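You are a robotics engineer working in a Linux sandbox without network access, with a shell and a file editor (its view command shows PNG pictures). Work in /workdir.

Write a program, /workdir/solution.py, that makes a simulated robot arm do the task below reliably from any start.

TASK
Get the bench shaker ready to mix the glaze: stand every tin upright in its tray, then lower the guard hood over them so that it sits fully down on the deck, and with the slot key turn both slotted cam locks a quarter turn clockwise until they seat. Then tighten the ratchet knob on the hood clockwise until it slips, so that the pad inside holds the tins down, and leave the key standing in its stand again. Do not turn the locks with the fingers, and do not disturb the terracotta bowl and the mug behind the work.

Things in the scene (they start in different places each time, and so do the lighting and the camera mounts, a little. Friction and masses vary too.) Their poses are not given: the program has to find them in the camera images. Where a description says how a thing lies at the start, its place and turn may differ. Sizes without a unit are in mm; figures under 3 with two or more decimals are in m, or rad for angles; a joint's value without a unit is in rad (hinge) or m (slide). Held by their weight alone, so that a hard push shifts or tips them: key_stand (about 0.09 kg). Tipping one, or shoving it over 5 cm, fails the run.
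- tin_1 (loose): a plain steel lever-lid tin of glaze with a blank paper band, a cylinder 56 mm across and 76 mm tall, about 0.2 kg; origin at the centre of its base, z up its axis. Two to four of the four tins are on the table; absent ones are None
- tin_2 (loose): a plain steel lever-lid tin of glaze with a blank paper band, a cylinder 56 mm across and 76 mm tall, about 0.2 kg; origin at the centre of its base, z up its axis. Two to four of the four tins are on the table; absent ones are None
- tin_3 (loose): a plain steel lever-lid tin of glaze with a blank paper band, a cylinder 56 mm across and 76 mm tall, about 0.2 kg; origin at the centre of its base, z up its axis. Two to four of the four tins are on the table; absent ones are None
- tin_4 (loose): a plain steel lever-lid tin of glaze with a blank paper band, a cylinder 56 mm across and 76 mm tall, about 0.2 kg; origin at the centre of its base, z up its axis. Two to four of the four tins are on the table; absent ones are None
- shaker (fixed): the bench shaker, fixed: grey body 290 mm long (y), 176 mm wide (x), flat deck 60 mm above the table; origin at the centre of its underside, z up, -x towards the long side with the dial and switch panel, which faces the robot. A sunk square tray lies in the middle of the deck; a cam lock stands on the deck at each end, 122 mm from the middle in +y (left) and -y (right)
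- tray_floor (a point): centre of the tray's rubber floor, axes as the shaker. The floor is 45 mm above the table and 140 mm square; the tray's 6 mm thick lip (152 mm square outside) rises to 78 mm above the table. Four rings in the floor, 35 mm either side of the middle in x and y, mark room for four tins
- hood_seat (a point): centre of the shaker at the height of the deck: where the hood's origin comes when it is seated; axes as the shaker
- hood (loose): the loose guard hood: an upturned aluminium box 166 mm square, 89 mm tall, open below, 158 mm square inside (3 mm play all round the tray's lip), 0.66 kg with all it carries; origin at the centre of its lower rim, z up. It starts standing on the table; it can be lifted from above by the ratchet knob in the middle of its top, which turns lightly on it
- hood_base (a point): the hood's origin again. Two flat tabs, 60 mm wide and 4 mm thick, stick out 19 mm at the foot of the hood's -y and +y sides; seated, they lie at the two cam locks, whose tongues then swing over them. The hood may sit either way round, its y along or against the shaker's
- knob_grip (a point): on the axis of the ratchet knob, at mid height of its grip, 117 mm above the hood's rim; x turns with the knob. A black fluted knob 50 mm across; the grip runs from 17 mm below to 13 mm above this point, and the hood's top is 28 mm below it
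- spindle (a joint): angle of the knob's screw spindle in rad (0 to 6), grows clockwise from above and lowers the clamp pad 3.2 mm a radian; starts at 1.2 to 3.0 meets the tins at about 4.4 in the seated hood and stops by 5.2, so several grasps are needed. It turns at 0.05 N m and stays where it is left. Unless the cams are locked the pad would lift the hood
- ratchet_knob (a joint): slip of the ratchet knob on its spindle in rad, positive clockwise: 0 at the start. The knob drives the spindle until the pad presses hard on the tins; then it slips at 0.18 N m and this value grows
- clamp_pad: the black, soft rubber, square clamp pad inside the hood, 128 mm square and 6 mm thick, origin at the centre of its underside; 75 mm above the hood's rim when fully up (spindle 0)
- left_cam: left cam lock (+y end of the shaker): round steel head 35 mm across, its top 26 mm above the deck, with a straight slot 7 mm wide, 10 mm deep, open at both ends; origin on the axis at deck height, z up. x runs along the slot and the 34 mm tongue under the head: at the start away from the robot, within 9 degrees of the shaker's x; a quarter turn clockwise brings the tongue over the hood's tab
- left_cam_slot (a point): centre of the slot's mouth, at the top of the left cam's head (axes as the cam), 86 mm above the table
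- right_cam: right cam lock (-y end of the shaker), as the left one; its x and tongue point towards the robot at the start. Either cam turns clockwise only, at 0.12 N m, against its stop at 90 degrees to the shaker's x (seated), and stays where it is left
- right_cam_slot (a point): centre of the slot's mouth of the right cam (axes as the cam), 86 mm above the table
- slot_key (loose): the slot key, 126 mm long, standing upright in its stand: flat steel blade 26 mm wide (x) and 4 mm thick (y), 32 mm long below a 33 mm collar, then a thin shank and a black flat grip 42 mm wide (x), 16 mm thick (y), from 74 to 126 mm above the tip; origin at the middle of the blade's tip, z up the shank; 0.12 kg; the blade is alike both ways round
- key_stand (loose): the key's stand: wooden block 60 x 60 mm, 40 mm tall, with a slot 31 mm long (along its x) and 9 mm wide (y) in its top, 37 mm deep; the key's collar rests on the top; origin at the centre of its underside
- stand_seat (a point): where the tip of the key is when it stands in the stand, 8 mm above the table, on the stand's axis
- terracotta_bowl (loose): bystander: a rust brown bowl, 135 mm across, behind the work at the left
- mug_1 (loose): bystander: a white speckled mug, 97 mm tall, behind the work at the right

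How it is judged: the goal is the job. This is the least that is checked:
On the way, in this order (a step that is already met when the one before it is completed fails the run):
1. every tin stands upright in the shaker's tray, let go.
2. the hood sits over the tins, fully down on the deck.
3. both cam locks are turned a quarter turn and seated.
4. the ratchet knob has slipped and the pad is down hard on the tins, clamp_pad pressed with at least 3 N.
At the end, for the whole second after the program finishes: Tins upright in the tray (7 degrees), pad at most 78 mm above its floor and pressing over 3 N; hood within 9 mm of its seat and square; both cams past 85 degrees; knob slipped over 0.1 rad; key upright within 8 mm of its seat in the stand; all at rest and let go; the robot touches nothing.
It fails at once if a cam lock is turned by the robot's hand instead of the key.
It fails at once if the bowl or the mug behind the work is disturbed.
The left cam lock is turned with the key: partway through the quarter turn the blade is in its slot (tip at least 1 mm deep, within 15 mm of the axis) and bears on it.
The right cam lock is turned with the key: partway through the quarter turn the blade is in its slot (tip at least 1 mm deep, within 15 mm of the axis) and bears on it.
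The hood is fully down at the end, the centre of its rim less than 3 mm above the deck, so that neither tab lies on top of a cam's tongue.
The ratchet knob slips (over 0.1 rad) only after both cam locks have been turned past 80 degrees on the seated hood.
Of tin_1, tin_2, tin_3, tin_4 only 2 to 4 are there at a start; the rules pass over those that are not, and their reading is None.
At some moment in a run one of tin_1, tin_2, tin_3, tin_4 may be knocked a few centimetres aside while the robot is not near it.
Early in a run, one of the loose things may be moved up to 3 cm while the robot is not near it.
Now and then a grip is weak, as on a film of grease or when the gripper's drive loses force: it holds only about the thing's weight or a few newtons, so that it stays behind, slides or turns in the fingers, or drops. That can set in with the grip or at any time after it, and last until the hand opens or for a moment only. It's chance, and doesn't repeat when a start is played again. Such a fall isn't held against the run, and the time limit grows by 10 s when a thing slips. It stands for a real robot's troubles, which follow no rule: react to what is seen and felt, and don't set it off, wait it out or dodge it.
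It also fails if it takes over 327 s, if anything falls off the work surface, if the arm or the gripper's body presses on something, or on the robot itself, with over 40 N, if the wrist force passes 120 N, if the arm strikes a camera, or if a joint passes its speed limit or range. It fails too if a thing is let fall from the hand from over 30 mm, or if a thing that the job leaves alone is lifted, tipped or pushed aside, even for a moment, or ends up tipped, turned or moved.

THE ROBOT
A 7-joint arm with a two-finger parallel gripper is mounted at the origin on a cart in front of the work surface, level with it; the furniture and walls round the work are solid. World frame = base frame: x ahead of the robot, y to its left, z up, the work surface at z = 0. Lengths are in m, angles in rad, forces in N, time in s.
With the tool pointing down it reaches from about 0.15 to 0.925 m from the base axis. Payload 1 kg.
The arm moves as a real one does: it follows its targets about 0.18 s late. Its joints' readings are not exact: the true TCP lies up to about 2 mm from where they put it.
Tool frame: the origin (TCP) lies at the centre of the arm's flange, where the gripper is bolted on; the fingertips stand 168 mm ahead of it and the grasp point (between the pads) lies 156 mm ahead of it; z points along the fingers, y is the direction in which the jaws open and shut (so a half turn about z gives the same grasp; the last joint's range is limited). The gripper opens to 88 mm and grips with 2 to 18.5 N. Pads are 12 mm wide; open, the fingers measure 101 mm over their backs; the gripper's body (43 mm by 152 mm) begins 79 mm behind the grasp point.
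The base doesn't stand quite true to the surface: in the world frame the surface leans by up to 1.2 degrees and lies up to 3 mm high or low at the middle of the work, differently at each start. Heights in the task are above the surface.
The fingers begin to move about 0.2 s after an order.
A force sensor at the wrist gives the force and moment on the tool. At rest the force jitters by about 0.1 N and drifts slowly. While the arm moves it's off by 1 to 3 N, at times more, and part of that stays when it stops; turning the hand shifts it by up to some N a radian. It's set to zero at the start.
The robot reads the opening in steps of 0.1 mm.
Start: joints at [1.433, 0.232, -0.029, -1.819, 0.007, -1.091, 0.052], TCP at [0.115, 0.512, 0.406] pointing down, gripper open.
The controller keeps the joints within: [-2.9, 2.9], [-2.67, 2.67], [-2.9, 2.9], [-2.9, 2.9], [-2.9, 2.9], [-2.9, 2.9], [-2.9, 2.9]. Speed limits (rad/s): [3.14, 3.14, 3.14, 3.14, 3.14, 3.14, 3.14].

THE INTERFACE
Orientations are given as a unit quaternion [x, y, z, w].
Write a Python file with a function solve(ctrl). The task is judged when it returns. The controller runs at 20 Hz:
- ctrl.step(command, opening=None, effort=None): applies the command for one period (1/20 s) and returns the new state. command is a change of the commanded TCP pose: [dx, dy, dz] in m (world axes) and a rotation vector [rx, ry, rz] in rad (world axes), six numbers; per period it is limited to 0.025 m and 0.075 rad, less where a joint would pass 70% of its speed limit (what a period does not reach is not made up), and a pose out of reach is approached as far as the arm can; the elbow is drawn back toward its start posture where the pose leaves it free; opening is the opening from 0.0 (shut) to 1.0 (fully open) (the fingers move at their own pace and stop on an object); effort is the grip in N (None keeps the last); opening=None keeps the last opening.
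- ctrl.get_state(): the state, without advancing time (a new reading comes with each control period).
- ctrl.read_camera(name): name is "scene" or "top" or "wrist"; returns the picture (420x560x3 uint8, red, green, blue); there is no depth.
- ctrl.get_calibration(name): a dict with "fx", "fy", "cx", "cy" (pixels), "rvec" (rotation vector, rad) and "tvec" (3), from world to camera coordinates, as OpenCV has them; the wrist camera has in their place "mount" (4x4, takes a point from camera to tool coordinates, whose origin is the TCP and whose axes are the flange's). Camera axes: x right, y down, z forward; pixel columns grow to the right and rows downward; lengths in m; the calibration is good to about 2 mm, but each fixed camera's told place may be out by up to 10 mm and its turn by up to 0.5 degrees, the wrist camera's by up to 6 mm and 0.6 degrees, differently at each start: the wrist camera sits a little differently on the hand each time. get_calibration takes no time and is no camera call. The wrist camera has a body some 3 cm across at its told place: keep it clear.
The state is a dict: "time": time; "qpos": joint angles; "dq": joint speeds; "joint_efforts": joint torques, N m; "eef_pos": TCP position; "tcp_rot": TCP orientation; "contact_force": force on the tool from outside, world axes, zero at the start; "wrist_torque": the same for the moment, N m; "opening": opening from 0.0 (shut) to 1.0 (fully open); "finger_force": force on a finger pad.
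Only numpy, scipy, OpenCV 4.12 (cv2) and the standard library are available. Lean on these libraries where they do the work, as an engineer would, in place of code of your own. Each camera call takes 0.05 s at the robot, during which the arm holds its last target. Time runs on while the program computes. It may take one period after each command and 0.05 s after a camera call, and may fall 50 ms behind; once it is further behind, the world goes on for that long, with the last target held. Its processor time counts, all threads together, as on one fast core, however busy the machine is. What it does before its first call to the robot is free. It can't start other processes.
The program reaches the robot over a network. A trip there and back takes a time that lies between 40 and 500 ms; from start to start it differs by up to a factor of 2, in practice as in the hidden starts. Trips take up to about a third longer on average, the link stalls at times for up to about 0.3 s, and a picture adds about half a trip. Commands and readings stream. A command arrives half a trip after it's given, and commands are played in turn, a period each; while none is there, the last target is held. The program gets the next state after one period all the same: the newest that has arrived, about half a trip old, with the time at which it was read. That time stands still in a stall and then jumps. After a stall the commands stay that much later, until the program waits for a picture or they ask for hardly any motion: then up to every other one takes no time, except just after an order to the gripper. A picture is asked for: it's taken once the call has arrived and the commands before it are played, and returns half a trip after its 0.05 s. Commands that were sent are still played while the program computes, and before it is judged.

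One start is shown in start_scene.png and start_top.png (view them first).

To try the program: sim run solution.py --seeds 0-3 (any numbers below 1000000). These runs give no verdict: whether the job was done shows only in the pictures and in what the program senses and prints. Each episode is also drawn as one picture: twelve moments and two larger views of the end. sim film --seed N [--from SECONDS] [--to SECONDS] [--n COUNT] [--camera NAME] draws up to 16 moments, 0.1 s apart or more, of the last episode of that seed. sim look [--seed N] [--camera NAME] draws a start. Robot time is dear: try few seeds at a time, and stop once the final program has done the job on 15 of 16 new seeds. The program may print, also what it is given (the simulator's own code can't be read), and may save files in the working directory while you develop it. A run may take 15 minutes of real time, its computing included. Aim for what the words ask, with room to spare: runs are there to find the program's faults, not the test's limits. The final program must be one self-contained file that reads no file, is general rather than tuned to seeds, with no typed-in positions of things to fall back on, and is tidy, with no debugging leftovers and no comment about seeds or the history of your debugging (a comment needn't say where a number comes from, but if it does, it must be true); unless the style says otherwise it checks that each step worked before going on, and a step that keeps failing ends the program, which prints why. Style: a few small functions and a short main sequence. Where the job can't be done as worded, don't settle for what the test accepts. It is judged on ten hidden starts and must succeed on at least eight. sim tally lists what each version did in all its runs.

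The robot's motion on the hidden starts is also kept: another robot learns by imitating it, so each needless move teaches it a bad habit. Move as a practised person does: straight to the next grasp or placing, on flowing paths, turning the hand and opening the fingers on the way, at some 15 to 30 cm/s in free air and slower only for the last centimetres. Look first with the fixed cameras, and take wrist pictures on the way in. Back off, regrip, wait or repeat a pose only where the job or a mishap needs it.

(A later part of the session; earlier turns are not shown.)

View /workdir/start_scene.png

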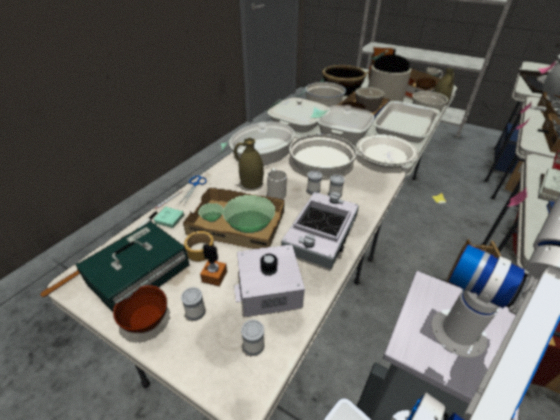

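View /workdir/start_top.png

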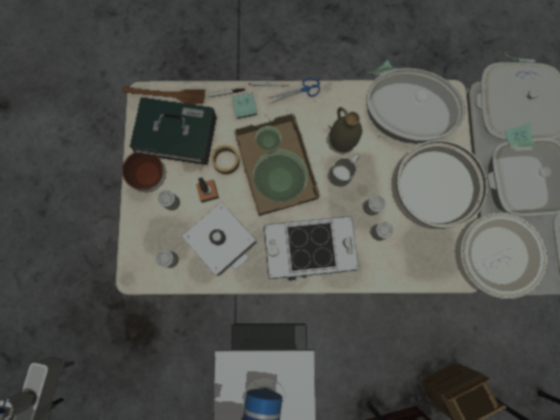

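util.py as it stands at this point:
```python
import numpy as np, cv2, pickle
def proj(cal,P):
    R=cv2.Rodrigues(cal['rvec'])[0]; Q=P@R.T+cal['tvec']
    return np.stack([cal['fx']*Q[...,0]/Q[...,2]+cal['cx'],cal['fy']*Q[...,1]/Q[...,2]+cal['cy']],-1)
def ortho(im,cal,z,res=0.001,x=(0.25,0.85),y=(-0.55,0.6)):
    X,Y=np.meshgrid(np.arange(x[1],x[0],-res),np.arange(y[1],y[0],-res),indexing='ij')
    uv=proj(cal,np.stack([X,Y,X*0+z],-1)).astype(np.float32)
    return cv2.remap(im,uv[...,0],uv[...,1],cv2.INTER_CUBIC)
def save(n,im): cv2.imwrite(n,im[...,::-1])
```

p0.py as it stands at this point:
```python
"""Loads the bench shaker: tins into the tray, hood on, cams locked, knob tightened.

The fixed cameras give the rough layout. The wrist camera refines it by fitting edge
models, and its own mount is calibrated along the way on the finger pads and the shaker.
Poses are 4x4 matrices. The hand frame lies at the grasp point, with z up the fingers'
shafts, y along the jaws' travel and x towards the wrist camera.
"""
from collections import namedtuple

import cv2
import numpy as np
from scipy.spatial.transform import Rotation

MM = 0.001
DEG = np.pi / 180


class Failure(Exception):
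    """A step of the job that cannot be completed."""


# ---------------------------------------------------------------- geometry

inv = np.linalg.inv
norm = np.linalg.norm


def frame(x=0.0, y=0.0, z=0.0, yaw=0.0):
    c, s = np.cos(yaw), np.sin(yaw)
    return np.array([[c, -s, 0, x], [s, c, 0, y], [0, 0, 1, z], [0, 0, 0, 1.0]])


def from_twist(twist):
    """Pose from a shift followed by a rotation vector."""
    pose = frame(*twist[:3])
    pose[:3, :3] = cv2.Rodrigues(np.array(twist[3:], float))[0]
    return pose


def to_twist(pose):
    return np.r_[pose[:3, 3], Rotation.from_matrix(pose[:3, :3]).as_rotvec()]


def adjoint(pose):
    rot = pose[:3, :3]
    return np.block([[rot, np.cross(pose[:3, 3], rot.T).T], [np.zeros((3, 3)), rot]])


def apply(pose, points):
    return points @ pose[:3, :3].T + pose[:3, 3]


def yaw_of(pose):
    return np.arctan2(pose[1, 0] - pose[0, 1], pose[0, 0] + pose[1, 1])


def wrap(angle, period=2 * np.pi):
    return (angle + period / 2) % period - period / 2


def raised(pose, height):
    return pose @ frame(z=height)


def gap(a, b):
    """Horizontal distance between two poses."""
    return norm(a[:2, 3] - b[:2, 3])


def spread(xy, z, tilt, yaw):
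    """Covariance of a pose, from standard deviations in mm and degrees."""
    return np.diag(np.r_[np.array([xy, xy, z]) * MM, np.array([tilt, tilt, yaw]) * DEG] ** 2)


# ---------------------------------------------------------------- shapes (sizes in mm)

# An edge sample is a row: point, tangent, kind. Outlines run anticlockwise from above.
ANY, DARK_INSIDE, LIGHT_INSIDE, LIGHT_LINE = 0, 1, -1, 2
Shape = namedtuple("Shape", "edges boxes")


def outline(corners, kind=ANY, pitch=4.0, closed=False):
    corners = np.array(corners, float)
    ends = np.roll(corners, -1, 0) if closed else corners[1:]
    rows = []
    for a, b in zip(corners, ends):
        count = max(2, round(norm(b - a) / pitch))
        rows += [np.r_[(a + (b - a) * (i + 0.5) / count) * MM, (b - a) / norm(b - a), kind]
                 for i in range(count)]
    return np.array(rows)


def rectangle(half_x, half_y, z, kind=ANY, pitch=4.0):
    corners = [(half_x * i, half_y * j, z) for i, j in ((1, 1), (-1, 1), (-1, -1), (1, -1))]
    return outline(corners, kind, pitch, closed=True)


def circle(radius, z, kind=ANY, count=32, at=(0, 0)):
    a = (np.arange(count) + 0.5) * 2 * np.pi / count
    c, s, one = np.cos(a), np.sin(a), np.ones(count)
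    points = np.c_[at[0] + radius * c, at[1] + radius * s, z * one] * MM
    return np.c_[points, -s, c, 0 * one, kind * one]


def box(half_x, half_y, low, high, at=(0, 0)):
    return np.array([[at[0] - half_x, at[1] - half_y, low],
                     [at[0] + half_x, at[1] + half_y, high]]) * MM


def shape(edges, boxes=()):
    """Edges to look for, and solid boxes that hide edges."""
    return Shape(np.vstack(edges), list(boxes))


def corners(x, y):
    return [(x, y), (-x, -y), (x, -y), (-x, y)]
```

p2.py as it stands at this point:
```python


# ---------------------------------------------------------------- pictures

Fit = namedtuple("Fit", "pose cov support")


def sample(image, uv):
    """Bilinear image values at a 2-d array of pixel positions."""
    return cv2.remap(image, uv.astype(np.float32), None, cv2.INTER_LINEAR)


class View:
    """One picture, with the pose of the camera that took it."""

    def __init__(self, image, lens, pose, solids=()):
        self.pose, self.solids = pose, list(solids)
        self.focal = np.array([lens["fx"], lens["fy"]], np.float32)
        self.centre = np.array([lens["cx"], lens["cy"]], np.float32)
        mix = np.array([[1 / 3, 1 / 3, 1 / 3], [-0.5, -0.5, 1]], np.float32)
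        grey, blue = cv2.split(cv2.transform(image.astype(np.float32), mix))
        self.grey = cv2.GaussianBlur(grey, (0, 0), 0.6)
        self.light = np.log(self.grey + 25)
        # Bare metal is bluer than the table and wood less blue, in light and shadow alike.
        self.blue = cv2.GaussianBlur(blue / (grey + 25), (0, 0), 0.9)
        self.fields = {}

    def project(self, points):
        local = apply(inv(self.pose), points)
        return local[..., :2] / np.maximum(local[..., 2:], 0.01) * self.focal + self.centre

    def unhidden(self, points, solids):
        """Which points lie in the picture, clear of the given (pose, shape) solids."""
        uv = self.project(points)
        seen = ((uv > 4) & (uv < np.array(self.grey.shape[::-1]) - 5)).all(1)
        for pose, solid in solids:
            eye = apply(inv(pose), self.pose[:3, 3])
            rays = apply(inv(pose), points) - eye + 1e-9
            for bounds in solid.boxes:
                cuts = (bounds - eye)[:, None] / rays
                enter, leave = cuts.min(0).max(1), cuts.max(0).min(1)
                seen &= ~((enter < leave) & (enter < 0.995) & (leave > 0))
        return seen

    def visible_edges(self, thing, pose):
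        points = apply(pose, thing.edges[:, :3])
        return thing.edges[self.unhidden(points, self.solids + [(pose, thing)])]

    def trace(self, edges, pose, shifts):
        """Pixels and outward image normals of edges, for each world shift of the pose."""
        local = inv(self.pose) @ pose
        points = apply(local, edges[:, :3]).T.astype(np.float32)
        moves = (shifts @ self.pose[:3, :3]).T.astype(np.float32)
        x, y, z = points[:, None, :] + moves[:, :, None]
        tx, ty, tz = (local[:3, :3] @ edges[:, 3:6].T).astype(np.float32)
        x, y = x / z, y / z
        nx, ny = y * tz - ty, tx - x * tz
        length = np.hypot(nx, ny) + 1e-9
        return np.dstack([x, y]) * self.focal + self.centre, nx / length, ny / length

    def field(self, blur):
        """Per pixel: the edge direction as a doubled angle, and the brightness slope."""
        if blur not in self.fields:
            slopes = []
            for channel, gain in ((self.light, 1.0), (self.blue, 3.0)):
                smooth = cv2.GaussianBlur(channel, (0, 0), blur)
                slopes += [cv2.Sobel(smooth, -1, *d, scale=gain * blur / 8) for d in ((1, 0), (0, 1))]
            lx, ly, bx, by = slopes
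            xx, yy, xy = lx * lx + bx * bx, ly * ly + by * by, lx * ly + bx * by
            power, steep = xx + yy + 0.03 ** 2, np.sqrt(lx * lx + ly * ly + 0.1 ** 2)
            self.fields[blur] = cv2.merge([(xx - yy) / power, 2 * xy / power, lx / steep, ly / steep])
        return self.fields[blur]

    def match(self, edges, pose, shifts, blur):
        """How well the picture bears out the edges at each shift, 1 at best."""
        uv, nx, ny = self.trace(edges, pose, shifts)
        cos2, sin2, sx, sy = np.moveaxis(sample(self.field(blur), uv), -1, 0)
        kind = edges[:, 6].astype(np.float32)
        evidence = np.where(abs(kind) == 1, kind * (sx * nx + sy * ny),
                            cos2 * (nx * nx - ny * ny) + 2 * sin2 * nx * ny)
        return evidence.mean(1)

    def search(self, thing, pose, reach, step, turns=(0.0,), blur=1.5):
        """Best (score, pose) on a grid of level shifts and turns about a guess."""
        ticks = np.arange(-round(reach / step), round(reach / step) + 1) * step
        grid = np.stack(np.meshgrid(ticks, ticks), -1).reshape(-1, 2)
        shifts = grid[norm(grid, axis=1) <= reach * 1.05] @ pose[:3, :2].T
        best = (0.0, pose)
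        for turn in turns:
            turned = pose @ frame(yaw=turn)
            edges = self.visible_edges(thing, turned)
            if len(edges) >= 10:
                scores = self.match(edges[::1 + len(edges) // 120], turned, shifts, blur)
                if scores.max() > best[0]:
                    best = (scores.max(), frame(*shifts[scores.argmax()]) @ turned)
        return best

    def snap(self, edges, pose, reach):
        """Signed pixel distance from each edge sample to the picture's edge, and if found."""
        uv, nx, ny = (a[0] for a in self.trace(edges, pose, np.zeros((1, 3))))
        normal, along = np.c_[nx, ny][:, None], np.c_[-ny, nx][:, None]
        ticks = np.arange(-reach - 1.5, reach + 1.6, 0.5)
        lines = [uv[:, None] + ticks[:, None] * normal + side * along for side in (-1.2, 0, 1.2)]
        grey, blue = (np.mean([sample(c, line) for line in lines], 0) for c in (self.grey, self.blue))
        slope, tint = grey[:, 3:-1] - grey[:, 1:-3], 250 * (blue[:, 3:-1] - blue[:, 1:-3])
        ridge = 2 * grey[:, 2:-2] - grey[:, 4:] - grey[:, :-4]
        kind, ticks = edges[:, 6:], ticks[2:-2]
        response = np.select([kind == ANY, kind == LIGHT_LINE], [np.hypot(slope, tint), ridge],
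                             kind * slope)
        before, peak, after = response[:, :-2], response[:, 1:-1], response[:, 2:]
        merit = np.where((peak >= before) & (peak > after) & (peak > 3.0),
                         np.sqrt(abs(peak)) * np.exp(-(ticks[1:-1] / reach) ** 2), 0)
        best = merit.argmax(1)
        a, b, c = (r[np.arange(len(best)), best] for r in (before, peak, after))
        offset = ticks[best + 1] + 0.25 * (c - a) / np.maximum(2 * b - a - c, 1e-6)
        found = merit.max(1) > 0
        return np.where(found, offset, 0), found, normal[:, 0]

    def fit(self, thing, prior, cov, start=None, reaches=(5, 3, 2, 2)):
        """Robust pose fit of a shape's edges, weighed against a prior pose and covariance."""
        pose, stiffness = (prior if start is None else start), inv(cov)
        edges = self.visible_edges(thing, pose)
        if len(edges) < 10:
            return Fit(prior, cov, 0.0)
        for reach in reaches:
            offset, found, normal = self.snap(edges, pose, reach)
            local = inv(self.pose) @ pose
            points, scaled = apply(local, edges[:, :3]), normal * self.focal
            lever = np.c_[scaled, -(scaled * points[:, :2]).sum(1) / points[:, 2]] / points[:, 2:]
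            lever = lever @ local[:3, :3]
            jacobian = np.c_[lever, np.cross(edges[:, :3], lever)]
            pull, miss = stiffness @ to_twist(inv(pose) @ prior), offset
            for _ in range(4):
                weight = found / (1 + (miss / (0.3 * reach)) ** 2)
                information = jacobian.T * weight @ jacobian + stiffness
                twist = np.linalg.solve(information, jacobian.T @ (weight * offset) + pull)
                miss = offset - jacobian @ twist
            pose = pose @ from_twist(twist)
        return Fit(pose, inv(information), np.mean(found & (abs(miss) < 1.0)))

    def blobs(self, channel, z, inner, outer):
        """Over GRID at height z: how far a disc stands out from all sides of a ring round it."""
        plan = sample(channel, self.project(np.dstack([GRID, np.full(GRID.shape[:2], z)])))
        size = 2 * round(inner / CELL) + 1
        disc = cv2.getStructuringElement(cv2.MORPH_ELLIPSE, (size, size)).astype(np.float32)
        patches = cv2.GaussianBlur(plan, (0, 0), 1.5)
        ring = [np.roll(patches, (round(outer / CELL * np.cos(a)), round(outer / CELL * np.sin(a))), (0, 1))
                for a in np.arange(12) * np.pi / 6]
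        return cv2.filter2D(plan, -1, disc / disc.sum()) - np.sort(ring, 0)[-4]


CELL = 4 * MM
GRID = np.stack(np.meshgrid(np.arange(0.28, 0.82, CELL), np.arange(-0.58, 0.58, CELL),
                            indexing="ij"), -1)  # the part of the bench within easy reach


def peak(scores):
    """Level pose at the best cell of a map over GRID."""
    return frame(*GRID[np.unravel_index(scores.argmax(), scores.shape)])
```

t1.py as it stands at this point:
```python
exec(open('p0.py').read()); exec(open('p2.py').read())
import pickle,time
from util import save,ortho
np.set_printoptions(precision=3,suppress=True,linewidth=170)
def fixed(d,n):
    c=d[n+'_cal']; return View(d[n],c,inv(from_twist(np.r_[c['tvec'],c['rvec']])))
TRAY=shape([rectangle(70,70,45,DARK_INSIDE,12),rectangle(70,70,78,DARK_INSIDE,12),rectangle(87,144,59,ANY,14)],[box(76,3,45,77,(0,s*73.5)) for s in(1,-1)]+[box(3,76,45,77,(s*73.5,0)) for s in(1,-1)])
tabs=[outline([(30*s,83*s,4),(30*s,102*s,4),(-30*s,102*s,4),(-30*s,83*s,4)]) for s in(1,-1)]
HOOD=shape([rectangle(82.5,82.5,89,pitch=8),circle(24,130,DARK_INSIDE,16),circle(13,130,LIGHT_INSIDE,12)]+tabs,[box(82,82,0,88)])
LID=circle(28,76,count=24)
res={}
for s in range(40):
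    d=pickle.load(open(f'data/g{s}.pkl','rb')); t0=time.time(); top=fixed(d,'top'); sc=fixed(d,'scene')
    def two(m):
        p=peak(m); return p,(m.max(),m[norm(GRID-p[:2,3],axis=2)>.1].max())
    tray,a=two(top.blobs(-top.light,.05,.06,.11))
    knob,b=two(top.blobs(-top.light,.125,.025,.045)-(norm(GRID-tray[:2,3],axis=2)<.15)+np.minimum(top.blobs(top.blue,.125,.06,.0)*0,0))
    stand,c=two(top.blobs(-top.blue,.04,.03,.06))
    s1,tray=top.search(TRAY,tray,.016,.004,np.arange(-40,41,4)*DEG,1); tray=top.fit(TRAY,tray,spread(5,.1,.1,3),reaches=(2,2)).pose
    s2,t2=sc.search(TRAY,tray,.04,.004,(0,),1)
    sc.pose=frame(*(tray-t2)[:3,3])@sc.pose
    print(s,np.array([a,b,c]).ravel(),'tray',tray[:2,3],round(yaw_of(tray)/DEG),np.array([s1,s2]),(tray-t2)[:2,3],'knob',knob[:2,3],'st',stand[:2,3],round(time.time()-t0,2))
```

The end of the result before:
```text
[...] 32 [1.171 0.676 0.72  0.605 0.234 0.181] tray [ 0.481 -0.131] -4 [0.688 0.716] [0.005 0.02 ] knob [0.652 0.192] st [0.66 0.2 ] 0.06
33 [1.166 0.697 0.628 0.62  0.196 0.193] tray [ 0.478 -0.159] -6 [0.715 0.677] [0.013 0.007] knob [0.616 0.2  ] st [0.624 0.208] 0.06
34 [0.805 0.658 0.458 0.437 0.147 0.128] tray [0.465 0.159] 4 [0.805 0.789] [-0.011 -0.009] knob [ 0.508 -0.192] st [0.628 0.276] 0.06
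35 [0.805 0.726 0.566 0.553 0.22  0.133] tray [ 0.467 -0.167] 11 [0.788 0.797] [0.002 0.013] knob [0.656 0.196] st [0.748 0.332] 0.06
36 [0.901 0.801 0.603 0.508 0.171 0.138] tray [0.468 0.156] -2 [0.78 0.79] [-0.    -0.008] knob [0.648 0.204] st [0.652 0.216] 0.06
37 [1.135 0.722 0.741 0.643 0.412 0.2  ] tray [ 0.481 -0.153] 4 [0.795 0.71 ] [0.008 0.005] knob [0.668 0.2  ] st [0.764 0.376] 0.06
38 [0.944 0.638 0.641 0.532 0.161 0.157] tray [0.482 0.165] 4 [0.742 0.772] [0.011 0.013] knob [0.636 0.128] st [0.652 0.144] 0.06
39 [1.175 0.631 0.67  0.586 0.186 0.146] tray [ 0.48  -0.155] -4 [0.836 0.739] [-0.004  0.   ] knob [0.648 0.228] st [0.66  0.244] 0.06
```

```bash
cd /workdir; python3 - <<'E'
s=open('p0.py').read()
a=s.index('Shape = namedtuple'); b=s.index('def rectangle')
s=s[:a]+'''Shape = namedtuple("Shape", "edges hulls boxes")


def outline(corners, kind=ANY, pitch=4.0, closed=False):
    corners = np.array(corners, float)
    sides = np.diff(np.vstack([corners, corners[:1]]) if closed else corners, axis=0)
    lengths = norm(sides, axis=1)
    ends = np.cumsum(lengths)
    count = max(2, round(ends[-1] / pitch))
    along = (np.arange(count) + 0.5) * ends[-1] / count
    side = np.searchsorted(ends, along)
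    tangents = sides[side] / lengths[side, None]
    points = corners[side] + tangents * (along - (ends - lengths)[side])[:, None]
    return np.c_[points * MM, tangents, np.full(count, kind)]


'''+s[b:]
a=s.index('def shape(')
s=s[:a]+'''def drum(radius, low, high, kind=ANY):
    return np.vstack([circle(radius, z)[:, :3] for z in (low, high)]), kind


def block(half_x, half_y, low, high, kind=ANY):
    return np.array([(*at, z) for at in corners(half_x, half_y) for z in (low, high)]) * MM, kind


def corners(x, y):
    return [(x, y), (-x, -y), (x, -y), (-x, y)]


def shape(edges=(), hulls=(), boxes=()):
    """Edges to look for, convex parts whose silhouettes count too, and boxes that hide edges."""
    return Shape(np.vstack([np.zeros((0, 7)), *edges]), list(hulls), list(boxes))
'''
open('p0.py','w').write(s)
s=open('p2.py').read()
s=s.replace('''        points = apply(pose, thing.edges[:, :3])
        return thing.edges[self.unhidden(points, self.solids + [(pose, thing)])]
''','''        edges = [thing.edges]
        for vertices, kind in thing.hulls:
            pixels = self.project(apply(pose, vertices)).astype(np.float32)
            order = cv2.convexHull(pixels, clockwise=True, returnPoints=False).ravel()
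            edges.append(outline(vertices[order] / MM, kind, closed=True))
        edges = np.vstack(edges)
        return edges[self.unhidden(apply(pose, edges[:, :3]), self.solids + [(pose, thing)])]
''')
a=s.index('def peak(')
s=s[:a]+'''def peaks(scores, count, apart):
    """Level poses at the best cells of a map over GRID, some distance apart."""
    found = []
    for _ in range(count):
        found.append(GRID[np.unravel_index(scores.argmax(), scores.shape)])
        scores = np.where(norm(GRID - found[-1], axis=2) < apart, -np.inf, scores)
    return [frame(*xy) for xy in found]
'''
open('p2.py','w').write(s)
E
cat > p1.py <<'E'


LIP = ([box(76, 2.5, 45, 77, (0, y)) for y in (-73.5, 73.5)]
       + [box(2.5, 76, 45, 77, (x, 0)) for x in (-73.5, 73.5)])
SHAKER_FAR = shape([rectangle(70, 70, z, DARK_INSIDE, 12) for z in (45, 78)]
                   + [rectangle(87, 144, 59, ANY, 14)], boxes=LIP)
TABS = [outline([(30 * s, 83 * s, 4), (30 * s, 102 * s, 4), (-30 * s, 102 * s, 4), (-30 * s, 83 * s, 4)])
        for s in (1, -1)]
HOOD_FAR = shape([rectangle(82.5, 82.5, 89, pitch=8), circle(13, 130, LIGHT_INSIDE, 12), *TABS],
                 [drum(24, 100, 130, DARK_INSIDE)], [box(82, 82, 0, 88)])
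TIN = shape([circle(28, 76)], [drum(28, 0, 76)], [box(19, 19, 0, 75)])
STAND = shape([rectangle(30, 30, 40)], [block(30, 30, 0, 40), block(21, 8, 82, 134, DARK_INSIDE)],
              [box(19, 6.5, 84, 132), box(29, 29, 0, 39)])
BOWL = shape([circle(66, 55, DARK_INSIDE, 48)])
MUG = shape([circle(40, 97)], [drum(40, 0, 97)])
E
cat > t1.py <<'E'
for f in 'p0','p1','p2': exec(open(f+'.py').read())
import pickle,time
from util import save,ortho
np.set_printoptions(precision=2,suppress=True,linewidth=170)
def fixed(d,n):
    c=d[n+'_cal']; return View(d[n],c,inv(from_twist(np.r_[c['tvec'],c['rvec']])))
def away(p,r): return norm(GRID-p[:2,3],axis=2)>r
def ranked(top,sc,thing,props,turns=(0,),slack=.016):
    out=[]
    for p in props:
        a,p=top.search(thing,p,.012,.003,turns,1); b,_=sc.search(thing,p,slack,.003,(0,),1); out.append((a+b,p,a,b))
    return sorted(out,key=lambda r:-r[0])
def lids(top,e): return top.match(e,np.eye(4),np.c_[GRID.reshape(-1,2),np.zeros(GRID.size//2)][:0+10**9],1) 
def overgrid(top,e): return np.array([top.match(e,np.eye(4),np.c_[r,np.zeros(len(r))],1) for r in GRID])
ims=[]
for s in range(40):
    d=pickle.load(open(f'data/g{s}.pkl','rb')); t0=time.time(); top=fixed(d,'top'); sc=fixed(d,'scene')
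    r=ranked(top,sc,SHAKER_FAR,peaks(top.blobs(-top.light,.05,.06,.11),3,.1),np.arange(-30,31,3)*DEG,.036); tray=r[0][1]; o=[r[0][0],r[1][0]]
    s2,t2=sc.search(SHAKER_FAR,tray,.04,.002,(0,),1)
    sc.pose=frame(*(tray-t2)[:3,3])@sc.pose
    free=away(tray,.15)
    r=ranked(top,sc,HOOD_FAR,peaks(top.blobs(-top.light,.125,.025,.045)*free,5,.06),np.arange(-90,90,5)*DEG); hood=r[0][1]; o+=[r[0][0],r[1][0]]
    free&=away(hood,.1)
    r=ranked(top,sc,STAND,peaks(np.minimum(top.blobs(-top.blue,.04,.03,.06),top.blobs(-top.light,.09,.025,.06))*free,4,.05),np.arange(-90,90,7.5)*DEG); stand=r[0][1]; o+=[r[0][0],r[1][0]]
    free&=away(stand,.055)
    bowl=peaks(top.blobs(-top.blue,.05,.06,.085)*free,1,.1)[0]; free&=away(bowl,.08)
    r=ranked(top,sc,MUG,peaks(overgrid(top,MUG.edges)*free,6,.04)); mug=r[0][1]; o+=[r[0][0],r[1][0]]
    r=ranked(top,sc,TIN,peaks(overgrid(top,TIN.edges)*free,9,.05))
    print(s,np.array(o),np.array([x[0] for x in r]),round(time.time()-t0,2))
    im=ortho(d['top'],d['top_cal'],.076,.0028,(.3,.85)).copy(); px=lambda p:(int((.6-p[1])/.0028),int((.85-p[0])/.0028))
    for p,ax in((tray,[0,.14,0]),(hood,[0,.1,0]),(stand,[.05,0,0])): cv2.line(im,px(apply(p,np.array(ax))),px(apply(p,-np.array(ax))),(255,0,0))
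    cv2.circle(im,px(bowl[:3,3]),24,(0,255,0)); cv2.circle(im,px(mug[:3,3]),14,(0,0,255))
    for i,x in enumerate(r[:6]): cv2.putText(im,str(int(x[0]*100)),(px(x[1][:3,3])[0]-8,px(x[1][:3,3])[1]+3),0,.35,(255,255,0))
    ims.append(im)
for k in(0,1): save(f'top{k}.png',np.vstack([np.hstack(ims[20*k+i*4:20*k+i*4+4]) for i in range(5)]))
E
python3 t1.py
```

View /workdir/top0.png

View /workdir/top1.png

```text
0 [1.53 0.36 1.46 0.46 1.43 0.62 1.19 1.01] [1.29 1.27 0.96 0.92 0.73 0.49 0.47 0.43 0.38] 0.41
1 [1.5  0.56 1.36 0.41 1.57 0.54 1.3  1.1 ] [1.42 1.39 1.36 1.19 1.16 0.77 0.74 0.71 0.48] 0.38
2 [1.54 0.57 1.36 0.5  1.49 0.59 1.23 0.73] [1.25 1.1  1.09 1.03 0.74 0.66 0.61 0.52 0.43] 0.42
3 [1.52 0.44 1.44 0.48 1.52 0.51 1.2  1.15] [1.43 1.37 1.32 1.13 0.75 0.73 0.49 0.48 0.46] 0.42
4 [1.48 0.58 1.34 0.45 1.56 0.55 1.16 1.07] [1.49 1.27 0.93 0.78 0.72 0.62 0.49 0.48 0.47] 0.41
5 [1.56 0.44 1.49 0.42 1.6  0.63 1.24 1.16] [1.29 1.06 0.99 0.94 0.69 0.5  0.46 0.42 0.34] 0.4
6 [1.49 0.35 1.31 0.45 1.46 0.66 1.27 1.24] [1.24 1.22 1.01 0.88 0.72 0.71 0.69 0.51 0.49] 0.42
7 [1.51 0.45 1.51 0.48 1.4  0.57 1.23 1.19] [1.51 1.3  1.28 1.11 0.89 0.67 0.49 0.48 0.33] 0.37
8 [1.63 0.46 1.6  0.43 1.57 0.59 1.36 1.28] [1.34 1.33 1.14 1.08 1.04 0.67 0.46 0.43 0.34] 0.37
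9 [1.55 0.52 1.46 0.37 1.53 0.59 1.16 1.14] [1.28 1.27 1.06 0.92 0.72 0.65 0.63 0.51 0.4 ] 0.41
10 [1.48 0.41 1.38 0.41 1.49 0.49 1.25 0.94] [1.54 1.41 1.1  0.77 0.74 0.5  0.47 0.46 0.21] 0.39
11 [1.09 0.55 1.42 0.47 1.37 0.56 1.25 0.86] [1.09 1.06 0.92 0.92 0.8  0.68 0.68 0.54 0.4 ] 0.39
12 [1.5  0.45 1.51 0.52 1.4  0.57 1.24 1.04] [1.29 1.26 1.18 1.03 0.91 0.81 0.66 0.45 0.43] 0.41
13 [1.6  0.22 1.55 0.45 1.45 0.61 1.22 1.03] [1.18 1.04 0.99 0.92 0.69 0.67 0.57 0.4  0.35] 0.41
14 [1.56 0.59 1.48 0.43 1.49 0.41 1.2  0.84] [1.4  1.4  1.14 1.04 0.98 0.73 0.73 0.58 0.4 ] 0.4
15 [1.38 0.46 1.15 0.43 1.53 0.59 1.22 1.1 ] [1.11 1.06 1.01 0.83 0.63 0.5  0.5  0.45 0.39] 0.39
16 [1.55 0.31 1.43 0.38 1.49 0.64 1.48 1.16] [1.25 1.16 1.13 1.09 1.08 0.75 0.73 0.51 0.46] 0.39
17 [1.62 0.44 1.42 0.46 1.44 0.52 1.23 0.95] [1.35 1.23 0.97 0.71 0.61 0.55 0.5  0.46 0.45] 0.44
18 [1.5  0.57 1.41 0.41 1.36 0.59 1.17 1.1 ] [1.45 1.43 1.41 1.36 1.13 0.79 0.71 0.5  0.41] 0.42
19 [1.56 0.48 1.56 0.52 1.55 0.62 1.12 1.1 ] [1.24 1.19 1.15 1.07 1.01 0.9  0.71 0.5  0.47] 0.4
20 [1.29 0.54 1.37 0.48 1.43 0.4  1.18 0.67] [1.22 1.02 1.   0.94 0.73 0.71 0.58 0.4  0.4 ] 0.4
21 [1.47 0.47 1.26 0.45 1.46 0.64 1.25 1.14] [1.47 1.45 1.13 0.99 0.96 0.91 0.8  0.68 0.65] 0.4
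22 [1.57 0.44 1.48 0.41 1.37 0.57 1.29 1.27] [1.49 1.36 1.27 1.2  1.11 0.99 0.71 0.47 0.45] 0.38
23 [1.53 0.5  1.3  0.5  1.41 0.31 1.1  0.77] [1.08 0.96 0.92 0.72 0.71 0.58 0.57 0.49 0.35] 0.39
24 [1.44 0.58 1.29 0.42 1.51 0.55 1.47 1.25] [1.11 1.11 1.06 0.95 0.85 0.82 0.78 0.67 0.46] 0.37
25 [1.39 0.53 1.36 0.55 1.49 0.46 1.18 0.99] [1.3  1.27 1.1  0.72 0.71 0.61 0.56 0.54 0.37] 0.41
26 [1.44 0.46 1.32 0.28 1.55 0.59 1.27 1.21] [1.38 1.35 1.29 1.07 1.04 0.95 0.71 0.57 0.35] 0.39
27 [1.52 0.41 1.54 0.47 1.47 0.59 1.25 1.12] [1.41 1.37 1.25 0.77 0.71 0.49 0.46 0.43 0.34] 0.4
28 [1.49 0.44 1.4  0.48 1.49 0.6  1.3  1.22] [1.31 1.29 1.2  1.03 1.03 0.89 0.87 0.65 0.47] 0.4
29 [1.55 0.5  1.45 0.53 1.47 0.51 1.11 0.91] [1.5  1.49 1.48 1.4  1.03 0.88 0.76 0.72 0.5 ] 0.4
30 [1.55 0.52 1.36 0.53 1.39 0.44 1.26 1.01] [1.23 1.17 1.12 0.93 0.87 0.8  0.72 0.6  0.44] 0.4
31 [1.58 0.28 1.49 0.47 1.34 0.58 1.36 1.27] [1.25 1.18 1.11 1.08 0.77 0.7  0.63 0.56 0.47] 0.4
32 [1.4  0.4  1.1  0.44 1.53 0.67 1.4  1.15] [1.2  1.11 1.09 1.06 0.89 0.71 0.52 0.47 0.46] 0.38
33 [1.47 0.54 1.43 0.53 1.51 0.63 1.24 1.01] [1.22 1.22 1.2  1.09 0.78 0.69 0.57 0.49 0.47] 0.38
34 [1.59 0.5  1.5  0.35 1.54 0.6  1.31 1.26] [1.33 1.09 1.06 0.81 0.79 0.73 0.49 0.46 0.45] 0.42
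35 [1.59 0.42 1.59 0.38 1.45 0.55 1.17 1.12] [1.37 1.35 1.35 1.27 1.02 0.84 0.74 0.51 0.46] 0.4
36 [1.61 0.54 1.42 0.48 1.53 0.55 1.37 1.14] [1.43 1.41 1.36 1.12 0.97 0.74 0.68 0.6  0.47] 0.41
37 [1.46 0.33 1.42 0.44 1.34 0.52 1.19 1.16] [1.57 1.49 1.47 1.38 1.07 0.8  0.78 0.73 0.43] 0.42
38 [1.51 0.52 1.4  0.6  1.44 0.56 1.3  1.27] [1.37 1.36 1.34 1.02 0.86 0.68 0.56 0.52 0.38] 0.43
39 [1.56 0.51 1.5  0.38 1.52 0.66 1.38 1.2 ] [1.4  1.39 1.35 1.06 0.92 0.73 0.52 0.47 0.19] 0.38
```

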